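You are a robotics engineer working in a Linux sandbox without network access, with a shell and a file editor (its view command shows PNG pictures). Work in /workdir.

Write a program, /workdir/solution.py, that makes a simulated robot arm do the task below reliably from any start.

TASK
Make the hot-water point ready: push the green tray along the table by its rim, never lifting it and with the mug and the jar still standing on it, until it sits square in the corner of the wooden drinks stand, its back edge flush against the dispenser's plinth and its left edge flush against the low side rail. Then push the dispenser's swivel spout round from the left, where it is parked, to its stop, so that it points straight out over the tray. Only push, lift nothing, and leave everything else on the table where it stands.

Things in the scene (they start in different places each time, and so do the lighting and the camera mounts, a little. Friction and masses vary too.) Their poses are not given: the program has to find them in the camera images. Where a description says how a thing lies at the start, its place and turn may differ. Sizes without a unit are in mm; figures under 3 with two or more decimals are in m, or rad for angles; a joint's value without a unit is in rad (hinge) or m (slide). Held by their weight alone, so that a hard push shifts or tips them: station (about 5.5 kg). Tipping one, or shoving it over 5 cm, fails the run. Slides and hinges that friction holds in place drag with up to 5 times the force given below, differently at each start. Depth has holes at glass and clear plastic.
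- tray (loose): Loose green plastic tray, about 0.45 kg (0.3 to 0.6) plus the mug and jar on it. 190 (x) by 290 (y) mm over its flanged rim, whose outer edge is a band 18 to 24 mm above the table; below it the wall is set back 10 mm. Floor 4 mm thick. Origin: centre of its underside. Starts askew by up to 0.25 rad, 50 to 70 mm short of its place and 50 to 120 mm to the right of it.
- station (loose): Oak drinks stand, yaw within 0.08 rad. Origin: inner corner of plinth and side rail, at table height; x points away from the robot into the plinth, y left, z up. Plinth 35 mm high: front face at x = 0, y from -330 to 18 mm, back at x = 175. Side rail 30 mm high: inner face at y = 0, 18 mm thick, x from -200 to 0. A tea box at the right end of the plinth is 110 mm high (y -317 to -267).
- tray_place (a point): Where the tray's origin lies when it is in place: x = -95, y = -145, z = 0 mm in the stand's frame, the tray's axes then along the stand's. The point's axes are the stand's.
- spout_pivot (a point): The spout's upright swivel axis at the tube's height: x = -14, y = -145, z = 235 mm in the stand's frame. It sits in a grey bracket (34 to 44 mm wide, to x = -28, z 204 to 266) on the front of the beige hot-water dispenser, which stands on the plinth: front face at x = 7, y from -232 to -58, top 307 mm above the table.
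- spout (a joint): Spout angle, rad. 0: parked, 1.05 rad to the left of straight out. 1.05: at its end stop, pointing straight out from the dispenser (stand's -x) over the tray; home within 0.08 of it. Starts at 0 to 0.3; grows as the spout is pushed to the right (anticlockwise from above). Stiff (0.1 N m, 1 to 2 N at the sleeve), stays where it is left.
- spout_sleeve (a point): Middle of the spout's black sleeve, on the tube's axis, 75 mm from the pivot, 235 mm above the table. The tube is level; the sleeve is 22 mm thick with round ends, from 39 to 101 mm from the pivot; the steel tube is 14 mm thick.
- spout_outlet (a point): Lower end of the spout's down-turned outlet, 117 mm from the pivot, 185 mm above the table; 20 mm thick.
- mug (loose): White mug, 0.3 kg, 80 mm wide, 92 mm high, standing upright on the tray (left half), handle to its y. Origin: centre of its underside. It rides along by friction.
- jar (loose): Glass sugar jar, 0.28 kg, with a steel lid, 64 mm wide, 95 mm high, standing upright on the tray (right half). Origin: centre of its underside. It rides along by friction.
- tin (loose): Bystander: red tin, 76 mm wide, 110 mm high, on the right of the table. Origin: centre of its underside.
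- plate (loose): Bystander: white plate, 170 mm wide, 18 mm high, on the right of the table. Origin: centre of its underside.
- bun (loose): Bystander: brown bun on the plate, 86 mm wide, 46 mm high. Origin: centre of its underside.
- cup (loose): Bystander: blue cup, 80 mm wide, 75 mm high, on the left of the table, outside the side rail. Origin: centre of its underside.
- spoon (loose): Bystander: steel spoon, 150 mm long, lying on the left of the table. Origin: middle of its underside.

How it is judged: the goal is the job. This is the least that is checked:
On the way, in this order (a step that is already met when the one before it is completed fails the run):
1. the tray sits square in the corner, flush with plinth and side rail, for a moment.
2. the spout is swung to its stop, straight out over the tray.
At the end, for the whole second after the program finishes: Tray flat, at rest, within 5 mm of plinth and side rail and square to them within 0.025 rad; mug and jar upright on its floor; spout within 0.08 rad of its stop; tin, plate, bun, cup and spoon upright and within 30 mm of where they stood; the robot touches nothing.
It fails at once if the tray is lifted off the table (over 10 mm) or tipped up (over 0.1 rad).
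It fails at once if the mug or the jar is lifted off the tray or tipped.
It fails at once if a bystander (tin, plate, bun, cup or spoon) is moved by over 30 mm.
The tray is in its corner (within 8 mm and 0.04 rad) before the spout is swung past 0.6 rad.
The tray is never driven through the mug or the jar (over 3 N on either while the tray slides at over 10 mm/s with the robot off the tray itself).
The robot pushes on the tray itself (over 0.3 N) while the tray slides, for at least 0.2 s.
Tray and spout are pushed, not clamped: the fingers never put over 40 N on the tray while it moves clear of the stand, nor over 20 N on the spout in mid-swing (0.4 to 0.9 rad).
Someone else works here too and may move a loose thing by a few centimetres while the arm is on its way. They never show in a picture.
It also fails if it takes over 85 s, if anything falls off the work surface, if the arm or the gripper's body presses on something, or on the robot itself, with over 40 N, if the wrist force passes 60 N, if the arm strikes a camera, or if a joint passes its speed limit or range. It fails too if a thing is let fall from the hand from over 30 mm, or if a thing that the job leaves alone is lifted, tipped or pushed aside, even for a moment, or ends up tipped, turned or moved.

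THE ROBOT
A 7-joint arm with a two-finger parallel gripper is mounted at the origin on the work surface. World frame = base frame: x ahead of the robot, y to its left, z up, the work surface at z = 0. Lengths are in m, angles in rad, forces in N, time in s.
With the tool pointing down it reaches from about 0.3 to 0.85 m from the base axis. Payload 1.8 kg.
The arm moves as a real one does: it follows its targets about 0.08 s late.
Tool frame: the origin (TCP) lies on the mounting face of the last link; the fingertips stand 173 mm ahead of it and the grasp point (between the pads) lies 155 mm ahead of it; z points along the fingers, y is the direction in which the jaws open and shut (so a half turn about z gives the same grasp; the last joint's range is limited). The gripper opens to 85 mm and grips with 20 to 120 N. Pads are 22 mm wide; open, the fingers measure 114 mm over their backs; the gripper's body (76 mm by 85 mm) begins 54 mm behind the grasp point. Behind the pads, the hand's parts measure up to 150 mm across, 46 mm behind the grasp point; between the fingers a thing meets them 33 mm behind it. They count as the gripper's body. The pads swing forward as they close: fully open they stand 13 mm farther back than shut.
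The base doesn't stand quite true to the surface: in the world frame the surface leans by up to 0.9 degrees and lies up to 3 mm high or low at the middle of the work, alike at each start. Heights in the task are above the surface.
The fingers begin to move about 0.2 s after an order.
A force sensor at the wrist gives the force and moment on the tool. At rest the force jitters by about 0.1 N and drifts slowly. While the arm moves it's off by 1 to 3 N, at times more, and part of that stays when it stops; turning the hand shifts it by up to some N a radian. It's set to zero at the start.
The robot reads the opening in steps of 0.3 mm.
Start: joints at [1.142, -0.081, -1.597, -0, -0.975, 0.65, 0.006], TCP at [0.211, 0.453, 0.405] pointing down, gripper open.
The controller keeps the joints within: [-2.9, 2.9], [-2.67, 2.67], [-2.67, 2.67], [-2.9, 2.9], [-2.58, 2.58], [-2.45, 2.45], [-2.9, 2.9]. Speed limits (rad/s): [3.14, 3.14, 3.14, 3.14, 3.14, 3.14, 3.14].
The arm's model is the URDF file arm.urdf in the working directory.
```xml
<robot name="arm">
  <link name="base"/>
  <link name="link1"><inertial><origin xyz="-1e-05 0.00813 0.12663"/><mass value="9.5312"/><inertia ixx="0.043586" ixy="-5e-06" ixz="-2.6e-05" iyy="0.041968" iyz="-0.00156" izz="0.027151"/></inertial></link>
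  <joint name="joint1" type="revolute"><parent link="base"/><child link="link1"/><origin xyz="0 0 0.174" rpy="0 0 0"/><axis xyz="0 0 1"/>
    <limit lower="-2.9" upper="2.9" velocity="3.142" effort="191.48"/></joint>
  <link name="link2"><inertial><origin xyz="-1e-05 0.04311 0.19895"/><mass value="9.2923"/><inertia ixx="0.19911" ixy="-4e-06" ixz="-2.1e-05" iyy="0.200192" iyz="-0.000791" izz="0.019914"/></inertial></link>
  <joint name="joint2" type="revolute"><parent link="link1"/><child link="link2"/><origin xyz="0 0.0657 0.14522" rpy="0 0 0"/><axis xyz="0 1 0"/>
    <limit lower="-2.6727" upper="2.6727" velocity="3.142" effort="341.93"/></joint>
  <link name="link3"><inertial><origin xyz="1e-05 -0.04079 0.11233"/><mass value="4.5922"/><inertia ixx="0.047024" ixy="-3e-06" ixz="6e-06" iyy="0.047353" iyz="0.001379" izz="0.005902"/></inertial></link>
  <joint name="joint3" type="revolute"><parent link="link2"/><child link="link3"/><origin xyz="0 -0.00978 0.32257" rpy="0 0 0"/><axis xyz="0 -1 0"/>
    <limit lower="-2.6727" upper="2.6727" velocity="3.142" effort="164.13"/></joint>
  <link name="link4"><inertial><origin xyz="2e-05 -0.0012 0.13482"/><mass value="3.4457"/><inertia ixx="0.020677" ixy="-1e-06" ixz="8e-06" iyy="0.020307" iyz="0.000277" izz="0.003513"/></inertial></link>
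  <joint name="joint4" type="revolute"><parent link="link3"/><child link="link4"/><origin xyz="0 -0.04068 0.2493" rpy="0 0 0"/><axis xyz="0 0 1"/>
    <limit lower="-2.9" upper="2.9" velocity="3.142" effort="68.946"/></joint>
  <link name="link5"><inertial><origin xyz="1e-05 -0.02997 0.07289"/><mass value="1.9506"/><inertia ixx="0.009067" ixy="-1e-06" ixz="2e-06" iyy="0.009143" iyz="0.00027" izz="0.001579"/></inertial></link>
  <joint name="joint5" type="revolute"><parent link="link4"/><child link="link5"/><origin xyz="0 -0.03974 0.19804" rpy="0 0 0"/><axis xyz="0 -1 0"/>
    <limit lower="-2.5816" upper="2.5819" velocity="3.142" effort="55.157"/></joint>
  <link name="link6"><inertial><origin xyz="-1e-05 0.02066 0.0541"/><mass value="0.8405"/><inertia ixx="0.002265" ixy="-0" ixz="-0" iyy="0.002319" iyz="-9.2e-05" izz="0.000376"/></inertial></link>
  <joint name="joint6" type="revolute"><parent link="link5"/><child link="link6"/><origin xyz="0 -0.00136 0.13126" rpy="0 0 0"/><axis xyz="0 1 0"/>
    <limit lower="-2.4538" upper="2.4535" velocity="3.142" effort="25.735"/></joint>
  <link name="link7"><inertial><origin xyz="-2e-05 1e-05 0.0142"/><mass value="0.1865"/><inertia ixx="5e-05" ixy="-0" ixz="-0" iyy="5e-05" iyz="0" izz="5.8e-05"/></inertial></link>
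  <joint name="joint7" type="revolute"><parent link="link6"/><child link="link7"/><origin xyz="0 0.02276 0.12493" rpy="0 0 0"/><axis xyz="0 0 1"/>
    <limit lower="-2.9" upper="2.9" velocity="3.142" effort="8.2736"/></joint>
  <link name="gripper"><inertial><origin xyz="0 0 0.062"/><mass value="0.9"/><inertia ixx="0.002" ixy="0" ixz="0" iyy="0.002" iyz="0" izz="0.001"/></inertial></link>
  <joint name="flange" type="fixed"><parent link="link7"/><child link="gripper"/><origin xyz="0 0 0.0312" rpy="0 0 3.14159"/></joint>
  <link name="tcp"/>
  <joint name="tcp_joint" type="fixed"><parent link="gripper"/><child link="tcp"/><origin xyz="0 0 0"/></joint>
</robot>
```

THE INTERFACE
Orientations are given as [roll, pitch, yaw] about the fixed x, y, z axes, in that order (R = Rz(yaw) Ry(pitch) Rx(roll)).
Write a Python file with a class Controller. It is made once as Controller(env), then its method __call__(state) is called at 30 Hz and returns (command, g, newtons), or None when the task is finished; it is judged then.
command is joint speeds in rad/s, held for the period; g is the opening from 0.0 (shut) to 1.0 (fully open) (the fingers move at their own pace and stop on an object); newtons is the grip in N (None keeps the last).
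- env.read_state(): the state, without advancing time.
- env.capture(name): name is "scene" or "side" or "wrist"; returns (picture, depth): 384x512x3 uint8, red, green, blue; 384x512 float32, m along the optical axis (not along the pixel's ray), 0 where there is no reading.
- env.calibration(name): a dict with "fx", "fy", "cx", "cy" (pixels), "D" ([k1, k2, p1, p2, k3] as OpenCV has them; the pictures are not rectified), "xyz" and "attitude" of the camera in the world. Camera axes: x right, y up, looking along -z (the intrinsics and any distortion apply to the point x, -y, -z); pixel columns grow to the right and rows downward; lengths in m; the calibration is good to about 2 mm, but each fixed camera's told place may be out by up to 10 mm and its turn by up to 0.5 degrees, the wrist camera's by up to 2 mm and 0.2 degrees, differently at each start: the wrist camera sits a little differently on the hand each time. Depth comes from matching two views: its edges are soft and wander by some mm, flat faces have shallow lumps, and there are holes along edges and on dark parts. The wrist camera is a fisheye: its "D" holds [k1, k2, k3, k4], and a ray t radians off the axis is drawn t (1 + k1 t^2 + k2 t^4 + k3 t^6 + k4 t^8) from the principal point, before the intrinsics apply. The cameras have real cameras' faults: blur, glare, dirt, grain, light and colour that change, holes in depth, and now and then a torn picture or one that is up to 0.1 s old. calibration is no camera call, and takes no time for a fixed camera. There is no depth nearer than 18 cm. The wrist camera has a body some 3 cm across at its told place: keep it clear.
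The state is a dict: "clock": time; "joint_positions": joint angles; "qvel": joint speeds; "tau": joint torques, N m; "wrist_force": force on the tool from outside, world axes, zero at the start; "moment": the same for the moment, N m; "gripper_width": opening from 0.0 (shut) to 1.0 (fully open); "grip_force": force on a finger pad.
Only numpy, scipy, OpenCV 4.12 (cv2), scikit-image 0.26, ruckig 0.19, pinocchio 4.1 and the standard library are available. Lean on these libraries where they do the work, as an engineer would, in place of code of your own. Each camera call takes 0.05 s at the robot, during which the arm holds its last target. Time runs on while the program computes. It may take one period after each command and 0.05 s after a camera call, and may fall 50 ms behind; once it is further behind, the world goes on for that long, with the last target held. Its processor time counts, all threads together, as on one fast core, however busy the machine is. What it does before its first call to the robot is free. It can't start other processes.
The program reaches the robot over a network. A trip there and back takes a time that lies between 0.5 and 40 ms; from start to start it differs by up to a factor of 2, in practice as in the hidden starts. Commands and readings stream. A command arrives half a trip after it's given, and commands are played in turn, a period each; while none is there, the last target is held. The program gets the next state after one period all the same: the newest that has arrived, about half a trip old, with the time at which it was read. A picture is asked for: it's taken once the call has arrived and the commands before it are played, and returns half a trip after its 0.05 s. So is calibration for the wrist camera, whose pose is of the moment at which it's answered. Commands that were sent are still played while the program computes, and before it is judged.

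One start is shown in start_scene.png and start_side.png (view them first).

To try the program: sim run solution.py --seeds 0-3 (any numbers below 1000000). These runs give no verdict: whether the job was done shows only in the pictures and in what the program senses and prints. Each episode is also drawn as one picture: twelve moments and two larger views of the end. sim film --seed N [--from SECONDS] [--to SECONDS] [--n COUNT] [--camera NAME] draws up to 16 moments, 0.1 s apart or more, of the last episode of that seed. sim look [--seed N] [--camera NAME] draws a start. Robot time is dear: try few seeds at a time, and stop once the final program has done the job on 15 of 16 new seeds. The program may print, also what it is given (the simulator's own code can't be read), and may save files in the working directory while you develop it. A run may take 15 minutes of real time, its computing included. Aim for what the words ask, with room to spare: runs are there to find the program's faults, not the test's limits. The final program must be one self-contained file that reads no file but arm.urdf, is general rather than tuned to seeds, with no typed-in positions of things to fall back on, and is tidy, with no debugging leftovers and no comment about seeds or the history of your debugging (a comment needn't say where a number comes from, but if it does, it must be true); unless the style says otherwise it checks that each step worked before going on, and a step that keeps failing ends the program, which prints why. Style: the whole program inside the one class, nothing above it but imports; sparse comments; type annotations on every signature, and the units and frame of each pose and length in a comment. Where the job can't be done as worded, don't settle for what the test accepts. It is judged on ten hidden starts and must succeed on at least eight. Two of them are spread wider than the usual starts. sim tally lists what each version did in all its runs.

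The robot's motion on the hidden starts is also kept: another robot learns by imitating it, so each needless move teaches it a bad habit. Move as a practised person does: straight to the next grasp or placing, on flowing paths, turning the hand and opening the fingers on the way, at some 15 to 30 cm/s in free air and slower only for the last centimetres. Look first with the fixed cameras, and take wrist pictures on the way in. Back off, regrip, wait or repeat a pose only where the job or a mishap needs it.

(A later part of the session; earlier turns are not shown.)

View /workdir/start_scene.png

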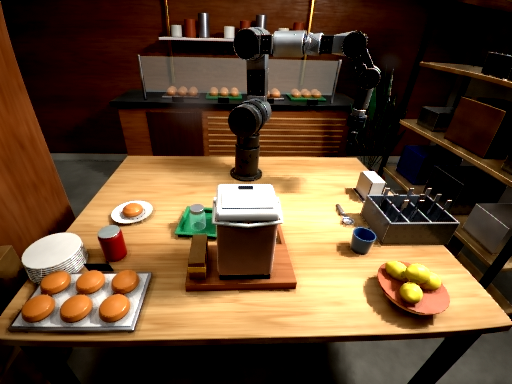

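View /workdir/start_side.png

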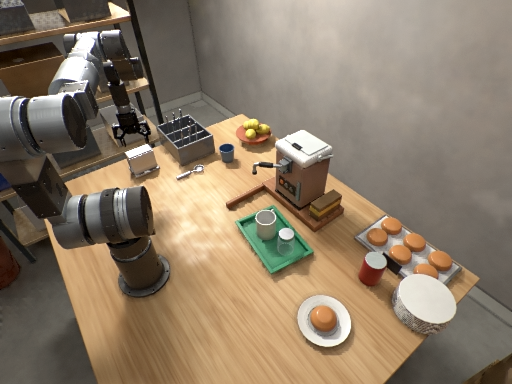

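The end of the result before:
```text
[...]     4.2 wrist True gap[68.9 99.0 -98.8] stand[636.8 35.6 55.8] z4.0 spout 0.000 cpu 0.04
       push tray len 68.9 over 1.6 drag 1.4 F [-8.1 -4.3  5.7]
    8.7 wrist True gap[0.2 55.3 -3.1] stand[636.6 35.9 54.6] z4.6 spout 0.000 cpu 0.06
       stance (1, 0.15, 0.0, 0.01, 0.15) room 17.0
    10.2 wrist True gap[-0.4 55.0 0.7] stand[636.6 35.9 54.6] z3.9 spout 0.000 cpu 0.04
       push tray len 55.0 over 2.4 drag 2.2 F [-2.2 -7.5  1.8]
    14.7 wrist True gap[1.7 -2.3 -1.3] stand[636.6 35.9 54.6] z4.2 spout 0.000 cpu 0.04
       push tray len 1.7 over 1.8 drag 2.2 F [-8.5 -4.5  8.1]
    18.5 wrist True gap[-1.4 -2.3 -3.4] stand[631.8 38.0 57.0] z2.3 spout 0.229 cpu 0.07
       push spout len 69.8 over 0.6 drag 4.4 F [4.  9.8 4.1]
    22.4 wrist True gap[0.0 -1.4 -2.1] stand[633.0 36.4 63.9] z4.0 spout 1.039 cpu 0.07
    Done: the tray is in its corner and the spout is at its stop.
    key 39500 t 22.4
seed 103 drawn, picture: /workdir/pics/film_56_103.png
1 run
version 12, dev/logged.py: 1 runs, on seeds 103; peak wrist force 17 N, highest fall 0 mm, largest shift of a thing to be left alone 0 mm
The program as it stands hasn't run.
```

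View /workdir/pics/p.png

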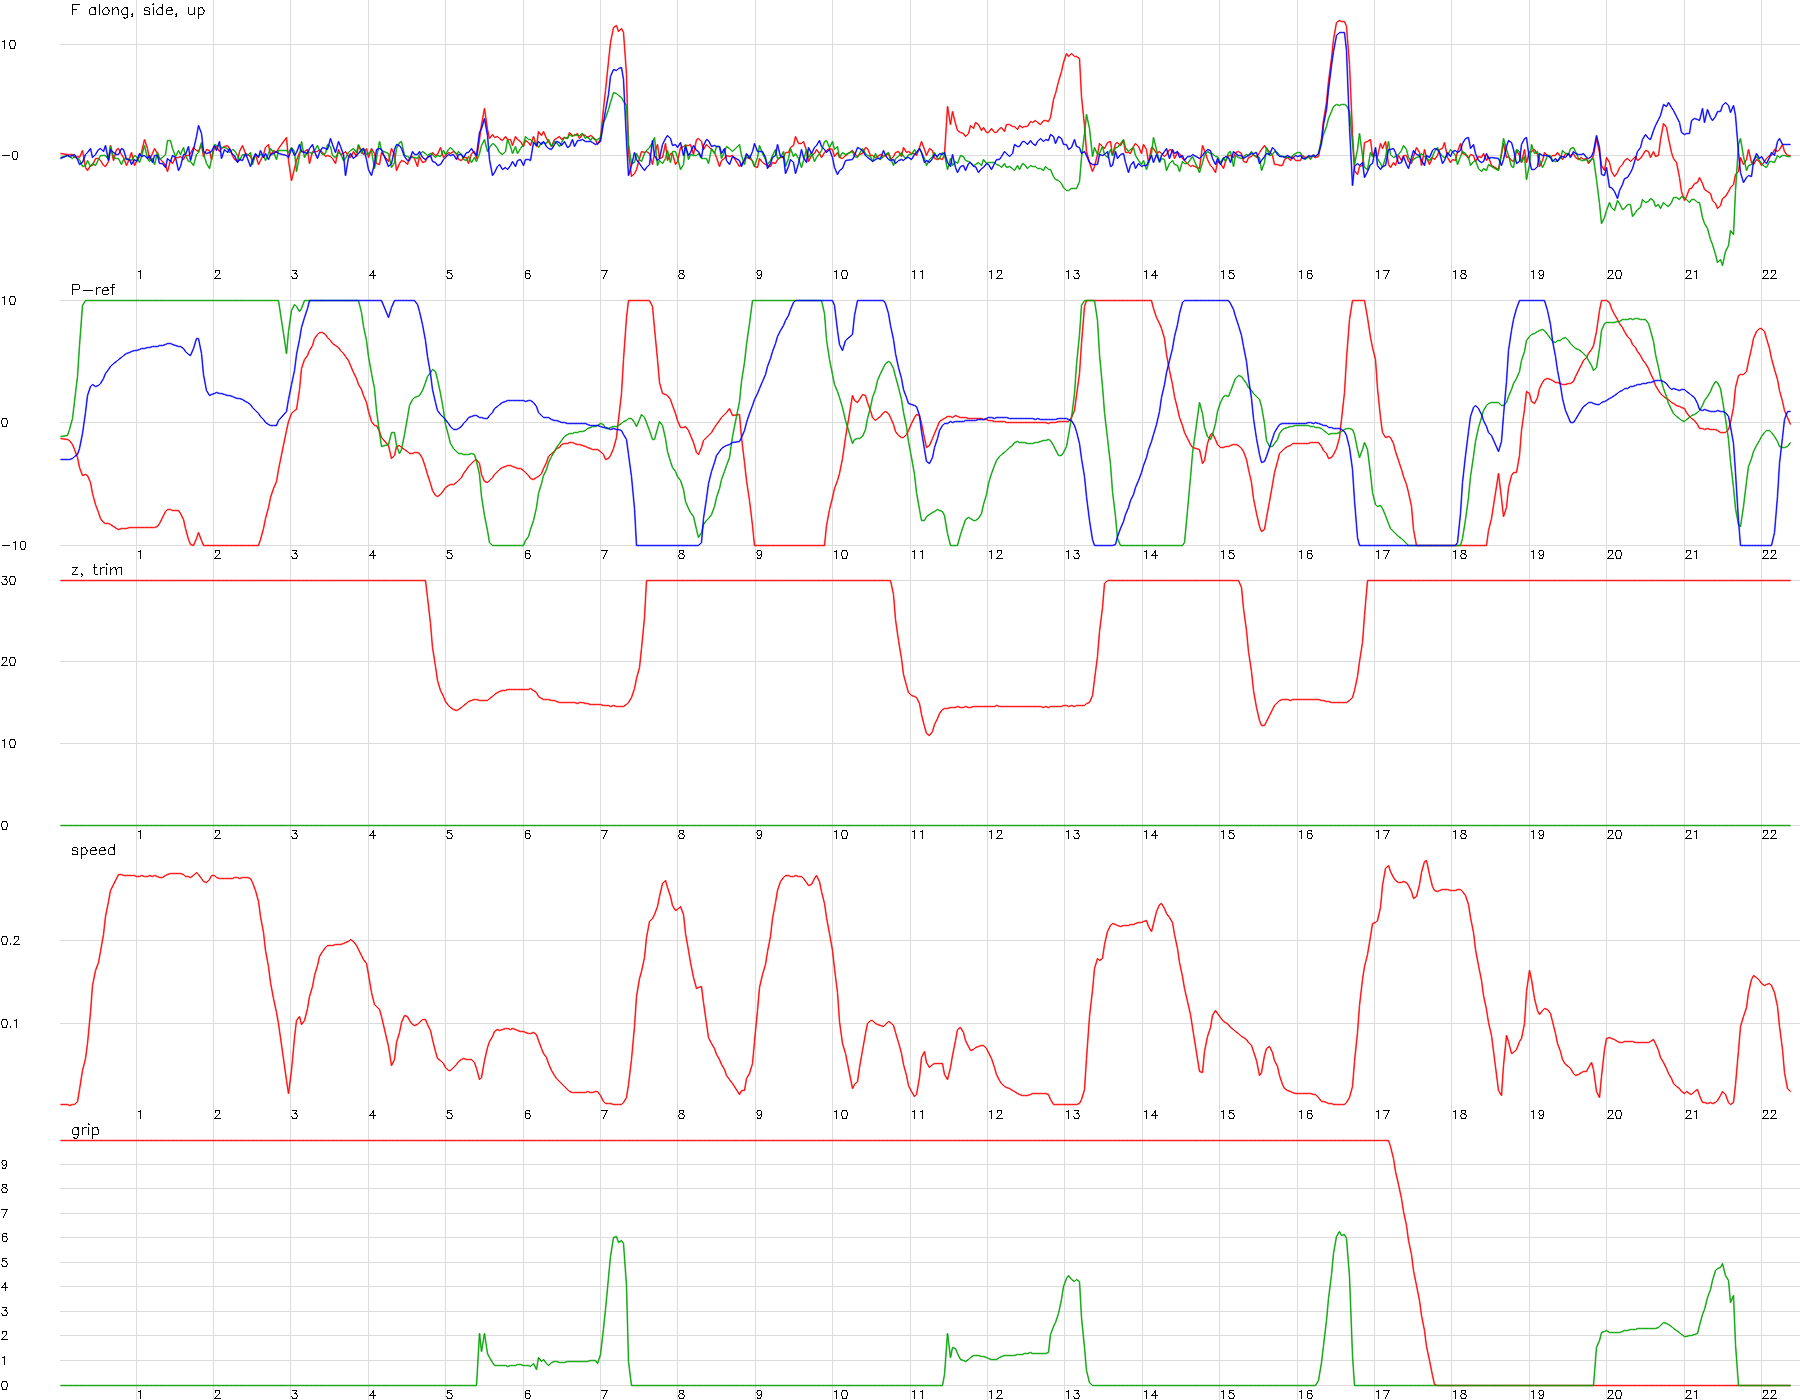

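```bash
cd /workdir; sed -n 1,305p solution.py
```

```text
from collections import deque
from collections.abc import Callable, Generator, Iterator
from itertools import product
from typing import Any, NamedTuple

import cv2
import numpy as np
import pinocchio as pin
import ruckig
from scipy.interpolate import BPoly, CubicHermiteSpline
from scipy.optimize import least_squares
from scipy.spatial.transform import Rotation


class Controller:
    """Pushes the tray to the rail, then to the plinth, then swings the spout to its stop.

    Lengths are in m, angles in rad, forces in N and times in s. A frame is [x, y, yaw] on the
    table. A hand pose is [x, y, z, heading, lean]: the point between the open fingertips, the
    direction that the wrist camera's side of the hand faces, and how far the hand leans back
    from that direction. Frames and hand poses are in the world frame unless a comment names
    another, in which case z is the height above the table. Motions yield joint speeds.
    """

    DT = 1 / 30
    ATTEMPTS = 4
    LAST_START = 58.0  # s; a later attempt might not finish in time
    START = np.array([1.142, -0.081, -1.597, 0.0, -0.975, 0.65, 0.006])  # rad, the arm's first joint target
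    TIP = 0.160  # m from the TCP along the tool's z, gripper open
    # Fingers, links and body as [half x, half y, where each begins behind the fingertips]: m, tool frame.
    HAND_BOXES = np.array([[0.011, 0.057, 0.0], [0.020, 0.075, 0.035], [0.038, 0.0425, 0.059]])
    AMPLE_ROOM, FAIR_ROOM, LEAST_ROOM = 0.016, 0.012, 0.004  # m between the hand and things it mustn't touch
    HAND_ROW = 235  # from this picture row down, the wrist camera sees the hand, too near for depth

    # Outlines as level rectangles [x, y, half x, half y, height]: m, in each thing's own frame.
    EDGE_HEIGHT = 0.016  # m above the table at which outlines are traced in depth
    TRAY_OUTLINE = np.array([[0, 0, 0.095, 0.145, 0.024], [0, 0, 0.095, 0.145, 0.017]])
    STAND_OUTLINE = np.array([[0.0875, -0.156, 0.0875, 0.174, 0.035], [-0.1, 0.009, 0.1, 0.009, 0.030],
                              [0.0875, -0.156, 0.0875, 0.174, EDGE_HEIGHT], [-0.1, 0.009, 0.1, 0.009, EDGE_HEIGHT]])
    TRAY_HALF = TRAY_OUTLINE[0, 2:4]  # m, tray frame
    TRAY_PLACE = np.array([-0.095, -0.145, 0.0])  # m, m, rad, stand frame
    SEATED = np.array([0.0035, 0.0035, 0.015])  # m, m, rad from the tray's place, stand frame
    PIVOT = np.array([-0.014, -0.145])  # m, stand frame
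    SPOUT_HEIGHT, LID_HEIGHT = 0.235, 0.300  # m above the table
    SPOUT_STOP, SPOUT_SLACK = 1.05, 0.05  # rad from parked; rad that it may fall short

    FORWARD, LEFT = 0, 1  # push directions, as axes of the tray frame
    PUSH_HEIGHT, PEEK_HEIGHT = 0.0115, 0.065  # m above the table: pushing, and the last look before it
    PUSH_LEAN = 0.35  # rad; keeps the hand's body off the mug and the jar
    FINGER_REACH = 0.009  # m from a fingertip's middle to the rim that it touches
    SWING_RADIUS = 0.085  # m from the pivot
    SWING_OFFSET = 0.019  # m from the sleeve's axis to the middle of the shut fingers
    SWING_LEAN = 0.6  # rad; keeps the hand's body off the dispenser
    RUN_UP, END_ZONE, OVERRUN = 0.010, 0.012, 0.020  # m along a push: before it, before its end, past its end

    CRUISE, LOOK_SPEED, PUSH_SPEED, TOUCH_SPEED, CREEP = 0.28, 0.08, 0.07, 0.04, 0.013  # m/s
    PATH_WEIGHT = np.array([1, 1, 1, 0.12, 0.12])  # m of path per m or rad of a hand pose
    BUMP_FORCE, SEAT_FORCE, PUSH_LIMIT = 11.0, 4.0, 18.0  # N: in free air, over the sliding drag, at most

    class Mishap(Exception):
        """A step went wrong."""

    class Stance(NamedTuple):
        """How the hand stands at the tray's rim."""

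        axis: int  # of the tray frame, along which it pushes
        lean: float  # rad
        offset: float  # m from the rim's middle along the tray frame's other axis
        standoff: float  # m off the rim at the last look
        carry: float  # m that the pads' friction may take the tray sideways per m pushed

    FRONT = Stance(FORWARD, PUSH_LEAN, 0.0, 0.03, 0.35)
    SLANTED = Stance(FORWARD, PUSH_LEAN, -0.04, 0.03, 0.7)

    def __init__(self, env: Any) -> None:
        self.env = env
        self.model = pin.buildModelFromUrdf("arm.urdf")
        self.data = self.model.createData()
        self.tcp = self.model.getFrameId("tcp")
        self.state = env.read_state()
        self.rays = {camera: self._pixel_rays(camera) for camera in ("side", "wrist")}

        measured = np.array(self.state["joint_positions"])
        self.mount = self._flange(measured).inverse() * self._camera_pose("wrist")  # m, tool frame
        # Joint speeds add to the arm's first target, and the arm rests a little below that.
        self.joints = self.START if np.allclose(measured, self.START, atol=0.02) else measured
        flange = self._flange(self.joints)
        across, _, along = flange.rotation.T
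        self.pose = np.r_[flange.translation + self.TIP * along,
                          np.arctan2(across[1], across[0]), np.arcsin(across[2])]  # commanded hand pose
        self.velocity = np.zeros(5)  # of that pose, per s
        self.opening = 1.0

        self.bias_normal, self.bias_sum = 0.01 * np.eye(6), np.zeros(6)
        self.forces = deque([np.zeros(3)], maxlen=8)  # N, world axes, less the bias
        self.drag = {"tray": 5.0, "spout": 6.0}  # N, until felt

        self.table = np.zeros(3)  # z = table . [x, y, 1]: m, world frame
        self.tray = self.stand = None  # frames
        self.load = self.bystanders = None  # [x, y, height] points: m, tray frame and stand frame
        self.spout = 0.0  # rad from parked; a swing from parked meets it wherever it is
        self.job = self._run()

    def __call__(self, state: dict) -> tuple[np.ndarray, float, None] | None:
        self.state = state
        try:
            return next(self.job), self.opening, None
        except StopIteration:
            print("Done: the tray is in its corner and the spout is at its stop.")
        except self.Mishap as mishap:
            print(f"Stopped: {mishap}")
        return None

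    # The job

    def _run(self) -> Iterator[np.ndarray]:
        yield from self._look("side", known=False)
        for attempt in range(1, self.ATTEMPTS + 1):
            try:
                if self._tray_fault():
                    yield from self._seat_tray()
                yield from self._go_to_spout()
                yield from self._check(self._tray_fault)
                if self._spout_fault():
                    yield from self._swing_spout()
                    yield from self._check(self._spout_fault)
                    yield from self._check(self._tray_fault)
                return
            except self.Mishap as mishap:
                print(f"Attempt {attempt}: {mishap}")
                yield from self._rise_clear()
                if attempt == self.ATTEMPTS or self.state["clock"] > self.LAST_START:
                    raise

    def _tray_gap(self) -> np.ndarray:
        """What the tray still has to travel: m, m, rad, stand frame."""
        return self.TRAY_PLACE - np.r_[self._into(self.stand, self.tray[:2]), self.tray[2] - self.stand[2]]

    def _tray_fault(self) -> str:
        """What is wrong with the tray, or "" if it is seated."""
        gap = self._tray_gap()
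        # The tray can't lie inside the stand, so a small negative gap is only measuring error.
        if np.all(gap < self.SEATED) and np.all(gap > -self.SEATED * [2, 2, 1]):
            return ""
        return (f"the tray is {gap[0] * 1000:.0f} mm off the plinth, {gap[1] * 1000:.0f} mm off the rail "
                f"and {gap[2]:.3f} rad askew")

    def _spout_fault(self) -> str:
        short = self.SPOUT_STOP - self.spout
        return f"the spout is {short:.2f} rad short of its stop" if short > self.SPOUT_SLACK else ""

    def _check(self, fault: Callable[[], str]) -> Iterator[np.ndarray]:
        """Give up the attempt if a second picture confirms a fault."""
        if fault():
            yield from self._look_again()
        if fault():
            raise self.Mishap(fault())

    def _seat_tray(self) -> Iterator[np.ndarray]:
        self.opening = 1.0
        # Stand frame: passes in front of the spout.
        yield from self._survey(list(self._poses(self.stand, [[-0.26, -0.08, 0.19, 1.5, self.PUSH_LEAN]])))
        lead_in = []
        if self._tray_gap()[1] > self.SEATED[1]:
            side = self._side_stance()
            if self._room(side) < self.FAIR_ROOM and self._tray_gap()[0] > 0.02:
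                # Something stands close on the right: a slanted push from the front takes the tray away from it.
                yield from self._peek(self.SLANTED, [], 0.13)
                yield from self._push_tray(self.SLANTED)
                yield from self._survey([*self._release(), self._drawn_back(0.06, 0.18)])
                side = self._side_stance()
            self._need_room(side)
            yield from self._peek(side, [], 0.17)
            self._need_room(side)
            yield from self._push_tray(side)
            corner = self._poses(self.tray, [[-0.15, -0.21, 0.08, 0.8, self.PUSH_LEAN]])  # tray frame
            lead_in = [self._drawn_back(0.035, 0.0), *corner]
        yield from self._peek(self.FRONT, lead_in, 0.10)
        if self._tray_gap()[1] > 0.02:
            raise self.Mishap(self._tray_fault())
        yield from self._push_tray(self.FRONT)

    def _survey(self, lead_in: list) -> Iterator[np.ndarray]:
        """Go by the hand poses `lead_in` to where the tray, the rail and the plinth are in view, and look."""
        overview = self._poses(self.stand, [[-0.23, -0.19, 0.19, 1.5, self.PUSH_LEAN]])  # stand frame
        yield from self._glide([*lead_in, *overview], self.LOOK_SPEED)
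        yield from self._look("wrist", known=False)

    def _at_rim(self, stance: Stance, gap: float, height: float, tray: np.ndarray | None = None) -> np.ndarray:
        """Hand pose `gap` m off the rim of the tray, or of one at the frame `tray`, and `height` m above the table."""
        pose = np.array([stance.offset, stance.offset, height, stance.axis * np.pi / 2, stance.lean])  # tray frame
        pose[stance.axis] = -(self.TRAY_HALF[stance.axis] + self.FINGER_REACH + gap)
        return self._poses(self.tray if tray is None else tray, [pose])[0]

    def _room(self, stance: Stance) -> float:
        """The hand's least distance, m, from the load and the bystanders as it comes down and starts to push."""
        points = np.vstack([self._poses(self.tray, self.load), self._poses(self.stand, self.bystanders)])  # world frame
        points = points[np.linalg.norm(points[:, :2] - self._at_rim(stance, 0, 0)[:2], axis=1) < 0.2]
        distances = np.ones(len(points) + 3)
        for gap, height in ((stance.standoff, self.PEEK_HEIGHT), ((stance.standoff + self.RUN_UP) / 2 + 0.008, 0.03),
                            (self.RUN_UP, self.PUSH_HEIGHT), (0.0, self.PUSH_HEIGHT)):
            pose = self._at_rim(stance, gap, height)
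            local = (points - pose[:3]) @ self._rotation(pose)  # tool axes
            excess = np.c_[np.abs(local[:, :2]), local[:, 2]] + (self.HAND_BOXES * [-1, -1, 1])[:, None]
            distances[3:] = np.minimum(distances[3:], np.linalg.norm(np.maximum(excess, 0), axis=2).min(axis=0))
        return float(np.partition(distances, 2)[2])  # a stray point or two is noise

    def _side_stance(self) -> Stance:
        """The first stance at the right rim that has ample room, or else the roomiest."""
        best_room, best = -1.0, None
        for offset, lean, standoff in product((0.0, -0.03), (self.PUSH_LEAN, 0.25, 0.15, 0.05), (0.04, 0.01)):
            stance = self.Stance(self.LEFT, lean, offset, standoff, 0.15)
            room = self._room(stance)
            if room > self.AMPLE_ROOM:
                return stance
            if room > best_room:
                best_room, best = room, stance
        return best

    def _need_room(self, stance: Stance) -> None:
        if self._room(stance) < self.LEAST_ROOM:
            raise self.Mishap("there is no room for the hand at the tray's right rim")

    def _peek(self, stance: Stance, lead_in: list, arc: float) -> Iterator[np.ndarray]:
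        """Go by the hand poses `lead_in`, then down from `arc` m above the table, for a last look at the rim."""
        yield from self._glide([*lead_in, self._at_rim(stance, stance.standoff + 0.015, arc),
                                self._at_rim(stance, stance.standoff, self.PEEK_HEIGHT)], self.LOOK_SPEED)
        yield from self._look("wrist", close=True)

    def _push_tray(self, stance: Stance) -> Iterator[np.ndarray]:
        """Come down beside the rim and push with both open fingers, squaring the tray, until it meets the stand."""
        start, gap = self.tray, self._tray_gap()
        length = max(gap[stance.axis], 0.001)  # m
        # m, stand frame: a forward push holds the tray to the rail, one to the left keeps it off the plinth.
        aside = max(gap[1], 0) + 0.003 if stance.axis == self.FORWARD else max(gap[0] - 0.045, 0)
        shift = np.full(2, min(aside, stance.carry * length), float)
        shift[stance.axis] = length
        travel = self._out_of(self.stand, shift) - self.stand[:2]  # m, world axes
        turn_length = max(0.7 * length, 0.1 * abs(gap[2]))  # m of the push in which the tray is turned square

        def tray_at(s: float) -> np.ndarray:
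            """The tray's frame `s` m into the push."""
            turned = np.sin(np.clip(s / turn_length, 0, 1) * np.pi / 2)
            return start + np.r_[travel * s / length, gap[2] * turned]

        def hand_at(s: float) -> np.ndarray:
            return self._at_rim(stance, 0.0, self.PUSH_HEIGHT, tray_at(s))

        yield from self._ease_into(hand_at)
        self.tray = tray_at((yield from self._push("tray", hand_at, length, 0.0)))

    def _at_spout(self, angle: float, gap: float = 0.0, out: float = 0.0, up: float = 0.0,
                  lean: float = SWING_LEAN) -> np.ndarray:
        """Hand pose left of the sleeve at spout `angle`: `gap` m off it, `out` m along it, `up` m higher."""
        spout = np.r_[self._out_of(self.stand, self.PIVOT), self.stand[2] + angle - self.SPOUT_STOP]
        # Spout frame: origin at the pivot, the spout along -x.
        pose = [-self.SWING_RADIUS - out, self.SWING_OFFSET + gap, self.SPOUT_HEIGHT - 0.002 + up, 0, lean]
        return self._poses(spout, [pose])[0]

    def _over_spout(self, angle: float) -> np.ndarray:
        """Hand pose from which the wrist camera sees both the spout and the tray."""
        return self._at_spout(angle, gap=0.012, out=0.04, up=0.058, lean=0.45)

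    def _go_to_spout(self) -> Iterator[np.ndarray]:
        # Stand frame: rises in front of the spout, then crosses over its tip.
        climb = self._poses(self.stand, [[-0.24, -0.12, 0.26, -0.3, self.PUSH_LEAN], [-0.15, -0.02, 0.33, -0.8, 0.4]])
        for speeds in self._glide([*self._release(), *climb, self._over_spout(0.05)], self.LOOK_SPEED):
            if self.pose[2] > self.PEEK_HEIGHT:  # the fingers reach down as they shut
                self.opening = 0.0
            yield speeds
        yield from self._look("wrist")

    def _swing_spout(self) -> Iterator[np.ndarray]:
        """Push the sleeve round to the stop with the back of a finger, draw away and look."""
        start = max(self.spout, 0.0)  # rad

        def hand_at(s: float) -> np.ndarray:
            return self._at_spout(start + max(s, 0) / self.SWING_RADIUS, gap=max(-s, 0))

        yield from self._ease_into(hand_at)
        reached = yield from self._push("spout", hand_at, (self.SPOUT_STOP - start) * self.SWING_RADIUS, -np.pi / 2)
        self.spout = start + reached / self.SWING_RADIUS
        yield from self._glide([self._at_spout(self.spout, gap=0.02), self._over_spout(self.spout)], 0.0, 0.15)
        yield from self._look("wrist")

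    def _drawn_back(self, back: float, up: float) -> np.ndarray:
        """The present hand pose, moved `back` m against its heading and `up` m."""
        return self.pose + [-back * np.cos(self.pose[3]), -back * np.sin(self.pose[3]), up, 0, 0]

    def _release(self) -> list:
        """Hand poses that draw the fingers level off the rim, so that they don't drag it up."""
        return [self._drawn_back(0.025, 0.0), self._drawn_back(0.05, 0.0)]

    def _rise_clear(self) -> Iterator[np.ndarray]:
        """After a mishap, give way to whatever the hand feels, then go up and in front of the stand."""
        tips = self._flange(self.state["joint_positions"]).act(np.array([0, 0, self.TIP]))  # m, world frame
        eased = np.r_[tips + np.clip(0.0005 * self._feel(free=False), -0.008, 0.008), self.pose[3:]]
        for pose in np.linspace(self.pose, eased, 4)[1:]:
            yield self._step(pose)
        self.velocity = np.zeros(5)
        front = self._poses(self.stand, [[-0.25, -0.12, 0.30, 0.4, self.PUSH_LEAN]])[0]  # stand frame
        path = [self._drawn_back(0.015, 0.04), self._drawn_back(0.02, max(0.33 - self.pose[2], 0.04)), front]
        yield from self._glide(path, 0.0, guarded=False)

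    # Motion
```

```bash
cd /workdir; cat > dev/inj3.py <<'E'

_L=Controller
class Controller(_L):
    n=0
    def _look(s,*a,**k):
        yield from super()._look(*a,**k); s.n+=1
        if s.n==4: s.tray=s.tray+[.028,0,0]
E
cat solution.py dev/tail.py dev/inj3.py > dev/inj_run3.py; timeout 900 sim run dev/inj_run3.py --seeds 15
```

```text
seed 15: ran (24.52 s)
  peaks (forces smoothed over 0.04 s; joint_speed as a share of its limit): {'wrist_N': 15.46, 'joint_speed': 0.64}
  printed:
    0.0 side True gap[70.7 70.5 13.5] stand[685.8 287.2 -72.9] z-3.9 spout 0.000 cpu 0.11
    2.1 wrist True gap[67.9 68.7 24.4] stand[683.4 282.7 -74.7] z7.7 spout 0.000 cpu 0.08
       stance (1, 0.35, 0.0, 0.04, 0.15) room 52.7
    3.5 wrist True gap[65.5 69.3 21.0] stand[683.4 282.7 -74.7] z7.5 spout 0.000 cpu 0.04
       push tray len 69.3 over 1.9 drag 1.7 F [-2.9 -7.8  1.6]
    8.6 wrist True gap[54.4 -4.9 0.4] stand[683.4 282.7 -74.7] z5.4 spout 0.000 cpu 0.04
    Attempt 1: the hand bumped into something
    12.6 wrist True gap[46.6 -1.3 9.9] stand[683.5 282.5 -75.7] z8.3 spout 0.000 cpu 0.09
    14.1 wrist True gap[44.6 -4.5 5.7] stand[683.5 282.5 -75.7] z5.1 spout 0.000 cpu 0.05
       push tray len 44.6 over 5.2 drag 2.8 F [-9.2 -0.3  7.7]
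    19.1 wrist True gap[-2.3 -1.2 -4.4] stand[686.6 285.8 -81.0] z6.2 spout 0.145 cpu 0.08
       push spout len 76.9 over 3.1 drag 3.2 F [-2.   8.9  2.4]
    23.2 wrist True gap[-0.3 -2.0 -0.9] stand[682.9 285.1 -69.2] z7.1 spout 1.044 cpu 0.08
    Done: the tray is in its corner and the spout is at its stop.
    key 30903 t 23.2
seed 15 drawn, picture: /workdir/pics/film_57_15.png
1 run
```

```bash
cd /workdir; timeout 3400 sim run solution.py --seeds 200-215 > dev/final2.txt; grep -v -e drawn -e printed dev/final2.txt | sed 's/peaks (.*limit): //' | paste -sd' ' | sed 's/seed /\nseed /g'; sim tally | tail -1
python - <<'E'
import cv2,re,numpy as np
fs=re.findall(r'picture: (\S+)',open('/workdir/dev/final2.txt').read())
ims=[cv2.resize(cv2.imread(f)[675:1030,80:560],None,fx=1,fy=1) for f in fs]
cv2.imwrite('/workdir/pics/u.png',np.vstack([np.hstack(ims[i:i+4]) for i in range(0,16,4)]))
E
```

View /workdir/pics/u.png

```text

seed 200: ran (18.96 s)   {'wrist_N': 13.85, 'joint_speed': 0.63}     Done: the tray is in its corner and the spout is at its stop. 
seed 201: ran (19.7 s)   {'wrist_N': 10.46, 'joint_speed': 0.63}     Done: the tray is in its corner and the spout is at its stop. 
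seed 202: ran (19.54 s)   {'wrist_N': 14.08, 'joint_speed': 0.67}     Done: the tray is in its corner and the spout is at its stop. 
seed 203: ran (19.27 s)   {'wrist_N': 10.52, 'joint_speed': 0.63}     Done: the tray is in its corner and the spout is at its stop. 
seed 204: ran (19.89 s)   {'wrist_N': 11.61, 'joint_speed': 0.63}     Done: the tray is in its corner and the spout is at its stop. 
seed 205: ran (19.63 s)   {'wrist_N': 14.08, 'joint_speed': 0.63}     Done: the tray is in its corner and the spout is at its stop. 
seed 206: ran (19.22 s)   {'wrist_N': 17.87, 'joint_speed': 0.63}     Done: the tray is in its corner and the spout is at its stop. 
seed 207: ran (18.5 s)   {'wrist_N': 15.81, 'joint_speed': 0.63}     Done: the tray is in its corner and the spout is at its stop. 
seed 208: ran (18.22 s)   {'wrist_N': 15.75, 'joint_speed': 0.63}     Done: the tray is in its corner and the spout is at its stop. 
seed 209: ran (19.01 s)   {'wrist_N': 14.34, 'joint_speed': 0.63}     Done: the tray is in its corner and the spout is at its stop. 
seed 210: ran (19.43 s)   {'wrist_N': 10.4, 'joint_speed': 0.63}     Done: the tray is in its corner and the spout is at its stop. 
seed 211: ran (19.39 s)   {'wrist_N': 17.24, 'joint_speed': 0.61}     Done: the tray is in its corner and the spout is at its stop. 
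seed 212: ran (19.35 s)   {'wrist_N': 11.2, 'joint_speed': 0.63}     Done: the tray is in its corner and the spout is at its stop. 
seed 213: ran (18.77 s)   {'wrist_N': 14.98, 'joint_speed': 0.63}     Done: the tray is in its corner and the spout is at its stop. 
seed 214: ran (18.66 s)   {'wrist_N': 10.9, 'joint_speed': 0.63}     Done: the tray is in its corner and the spout is at its stop. 
seed 215: ran (19.5 s)   {'wrist_N': 12.5, 'joint_speed': 0.63}     Done: the tray is in its corner and the spout is at its stop. 16 run
version 14, solution.py as it stands: 16 runs, on seeds 200-215; peak wrist force 18 N, highest fall 0 mm, largest shift of a thing to be left alone 0 mm
```

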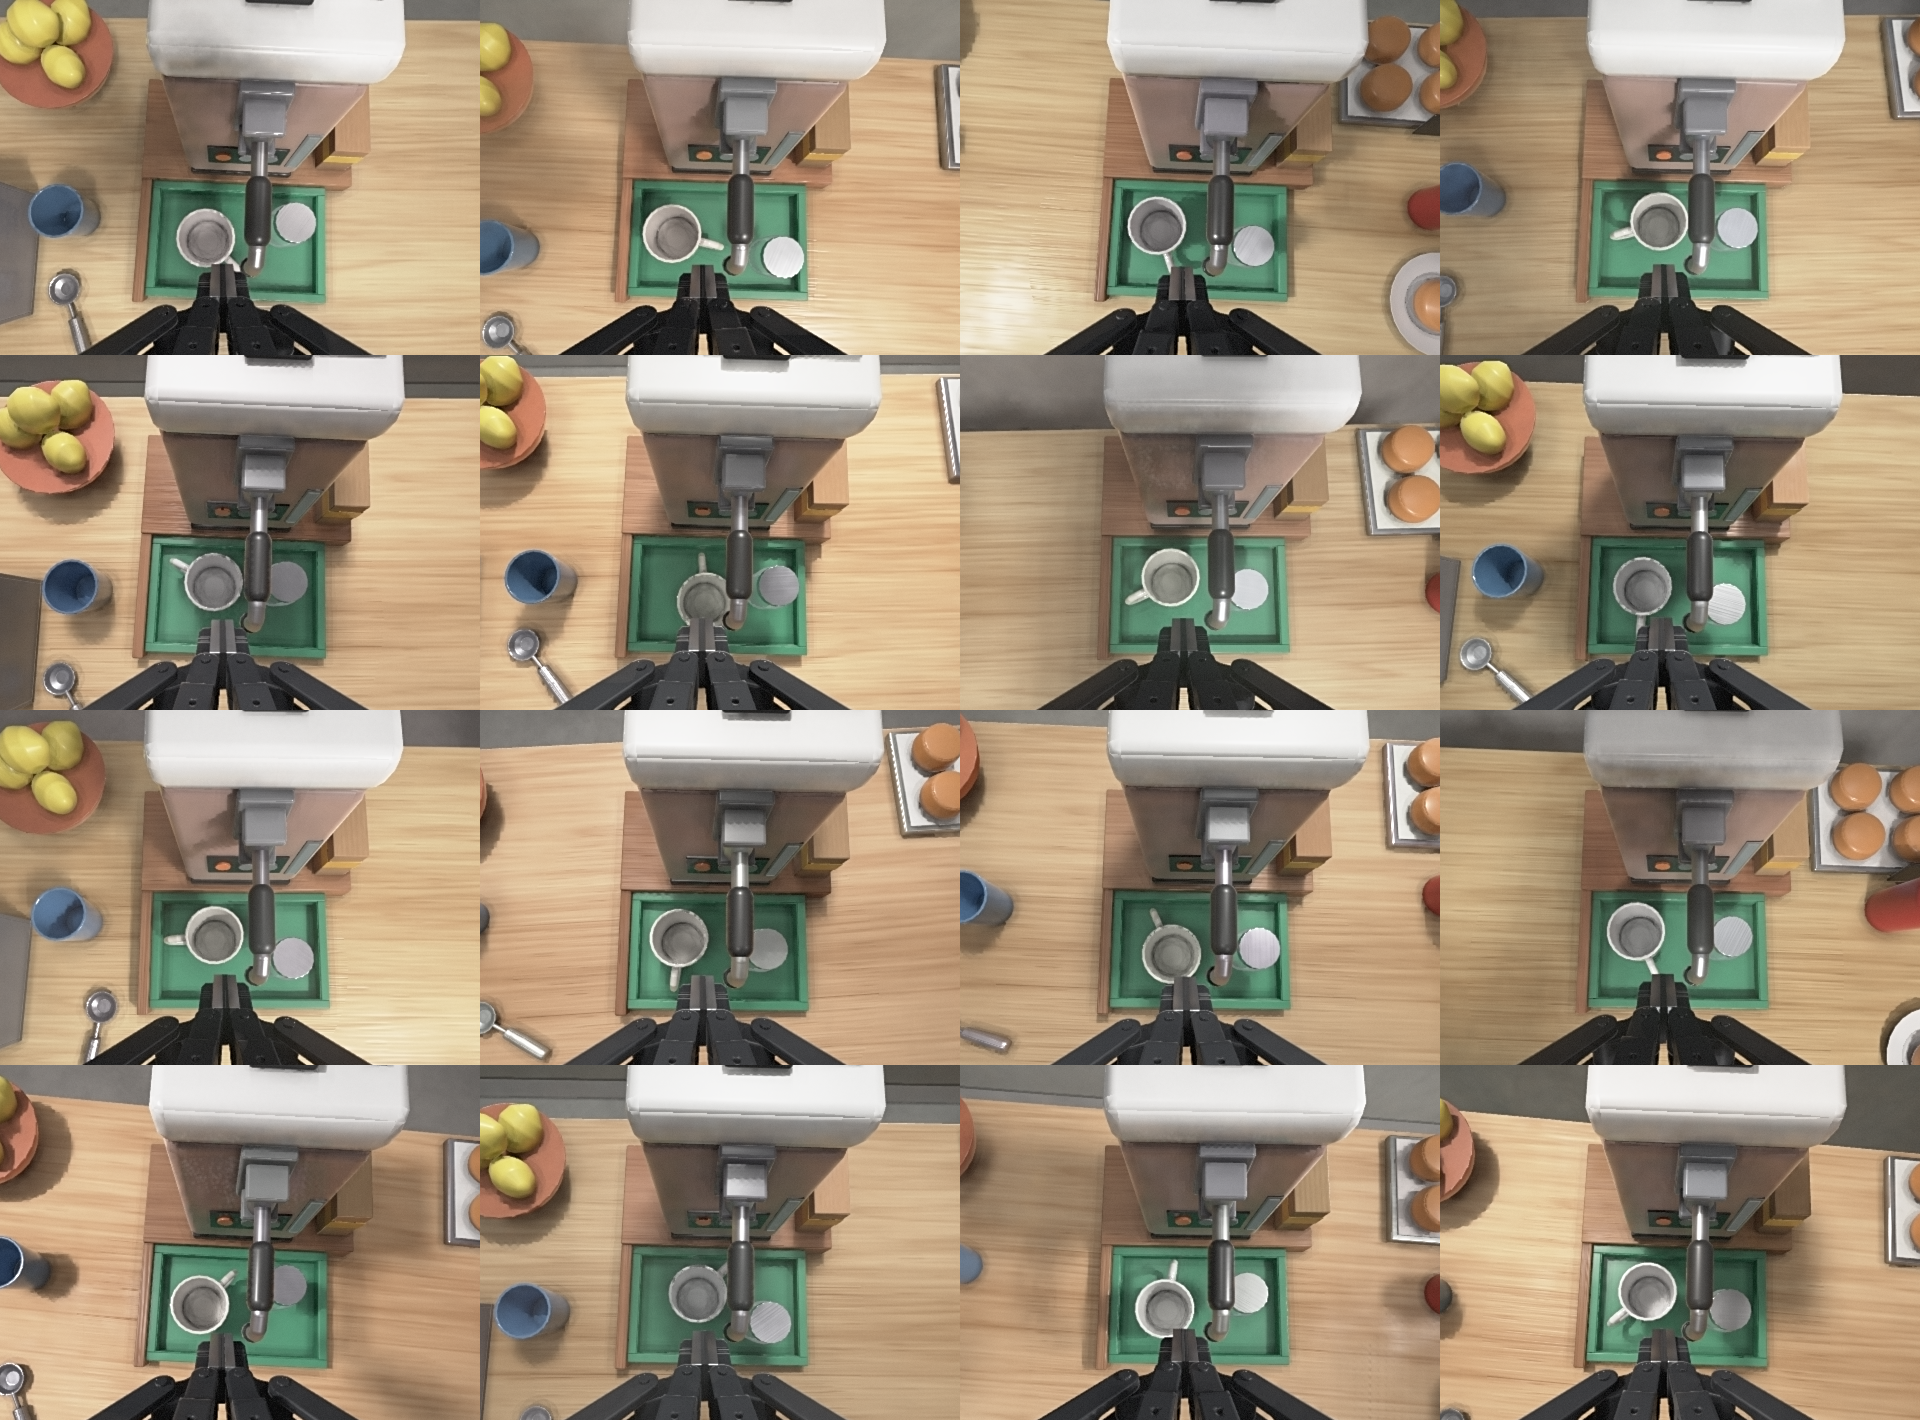

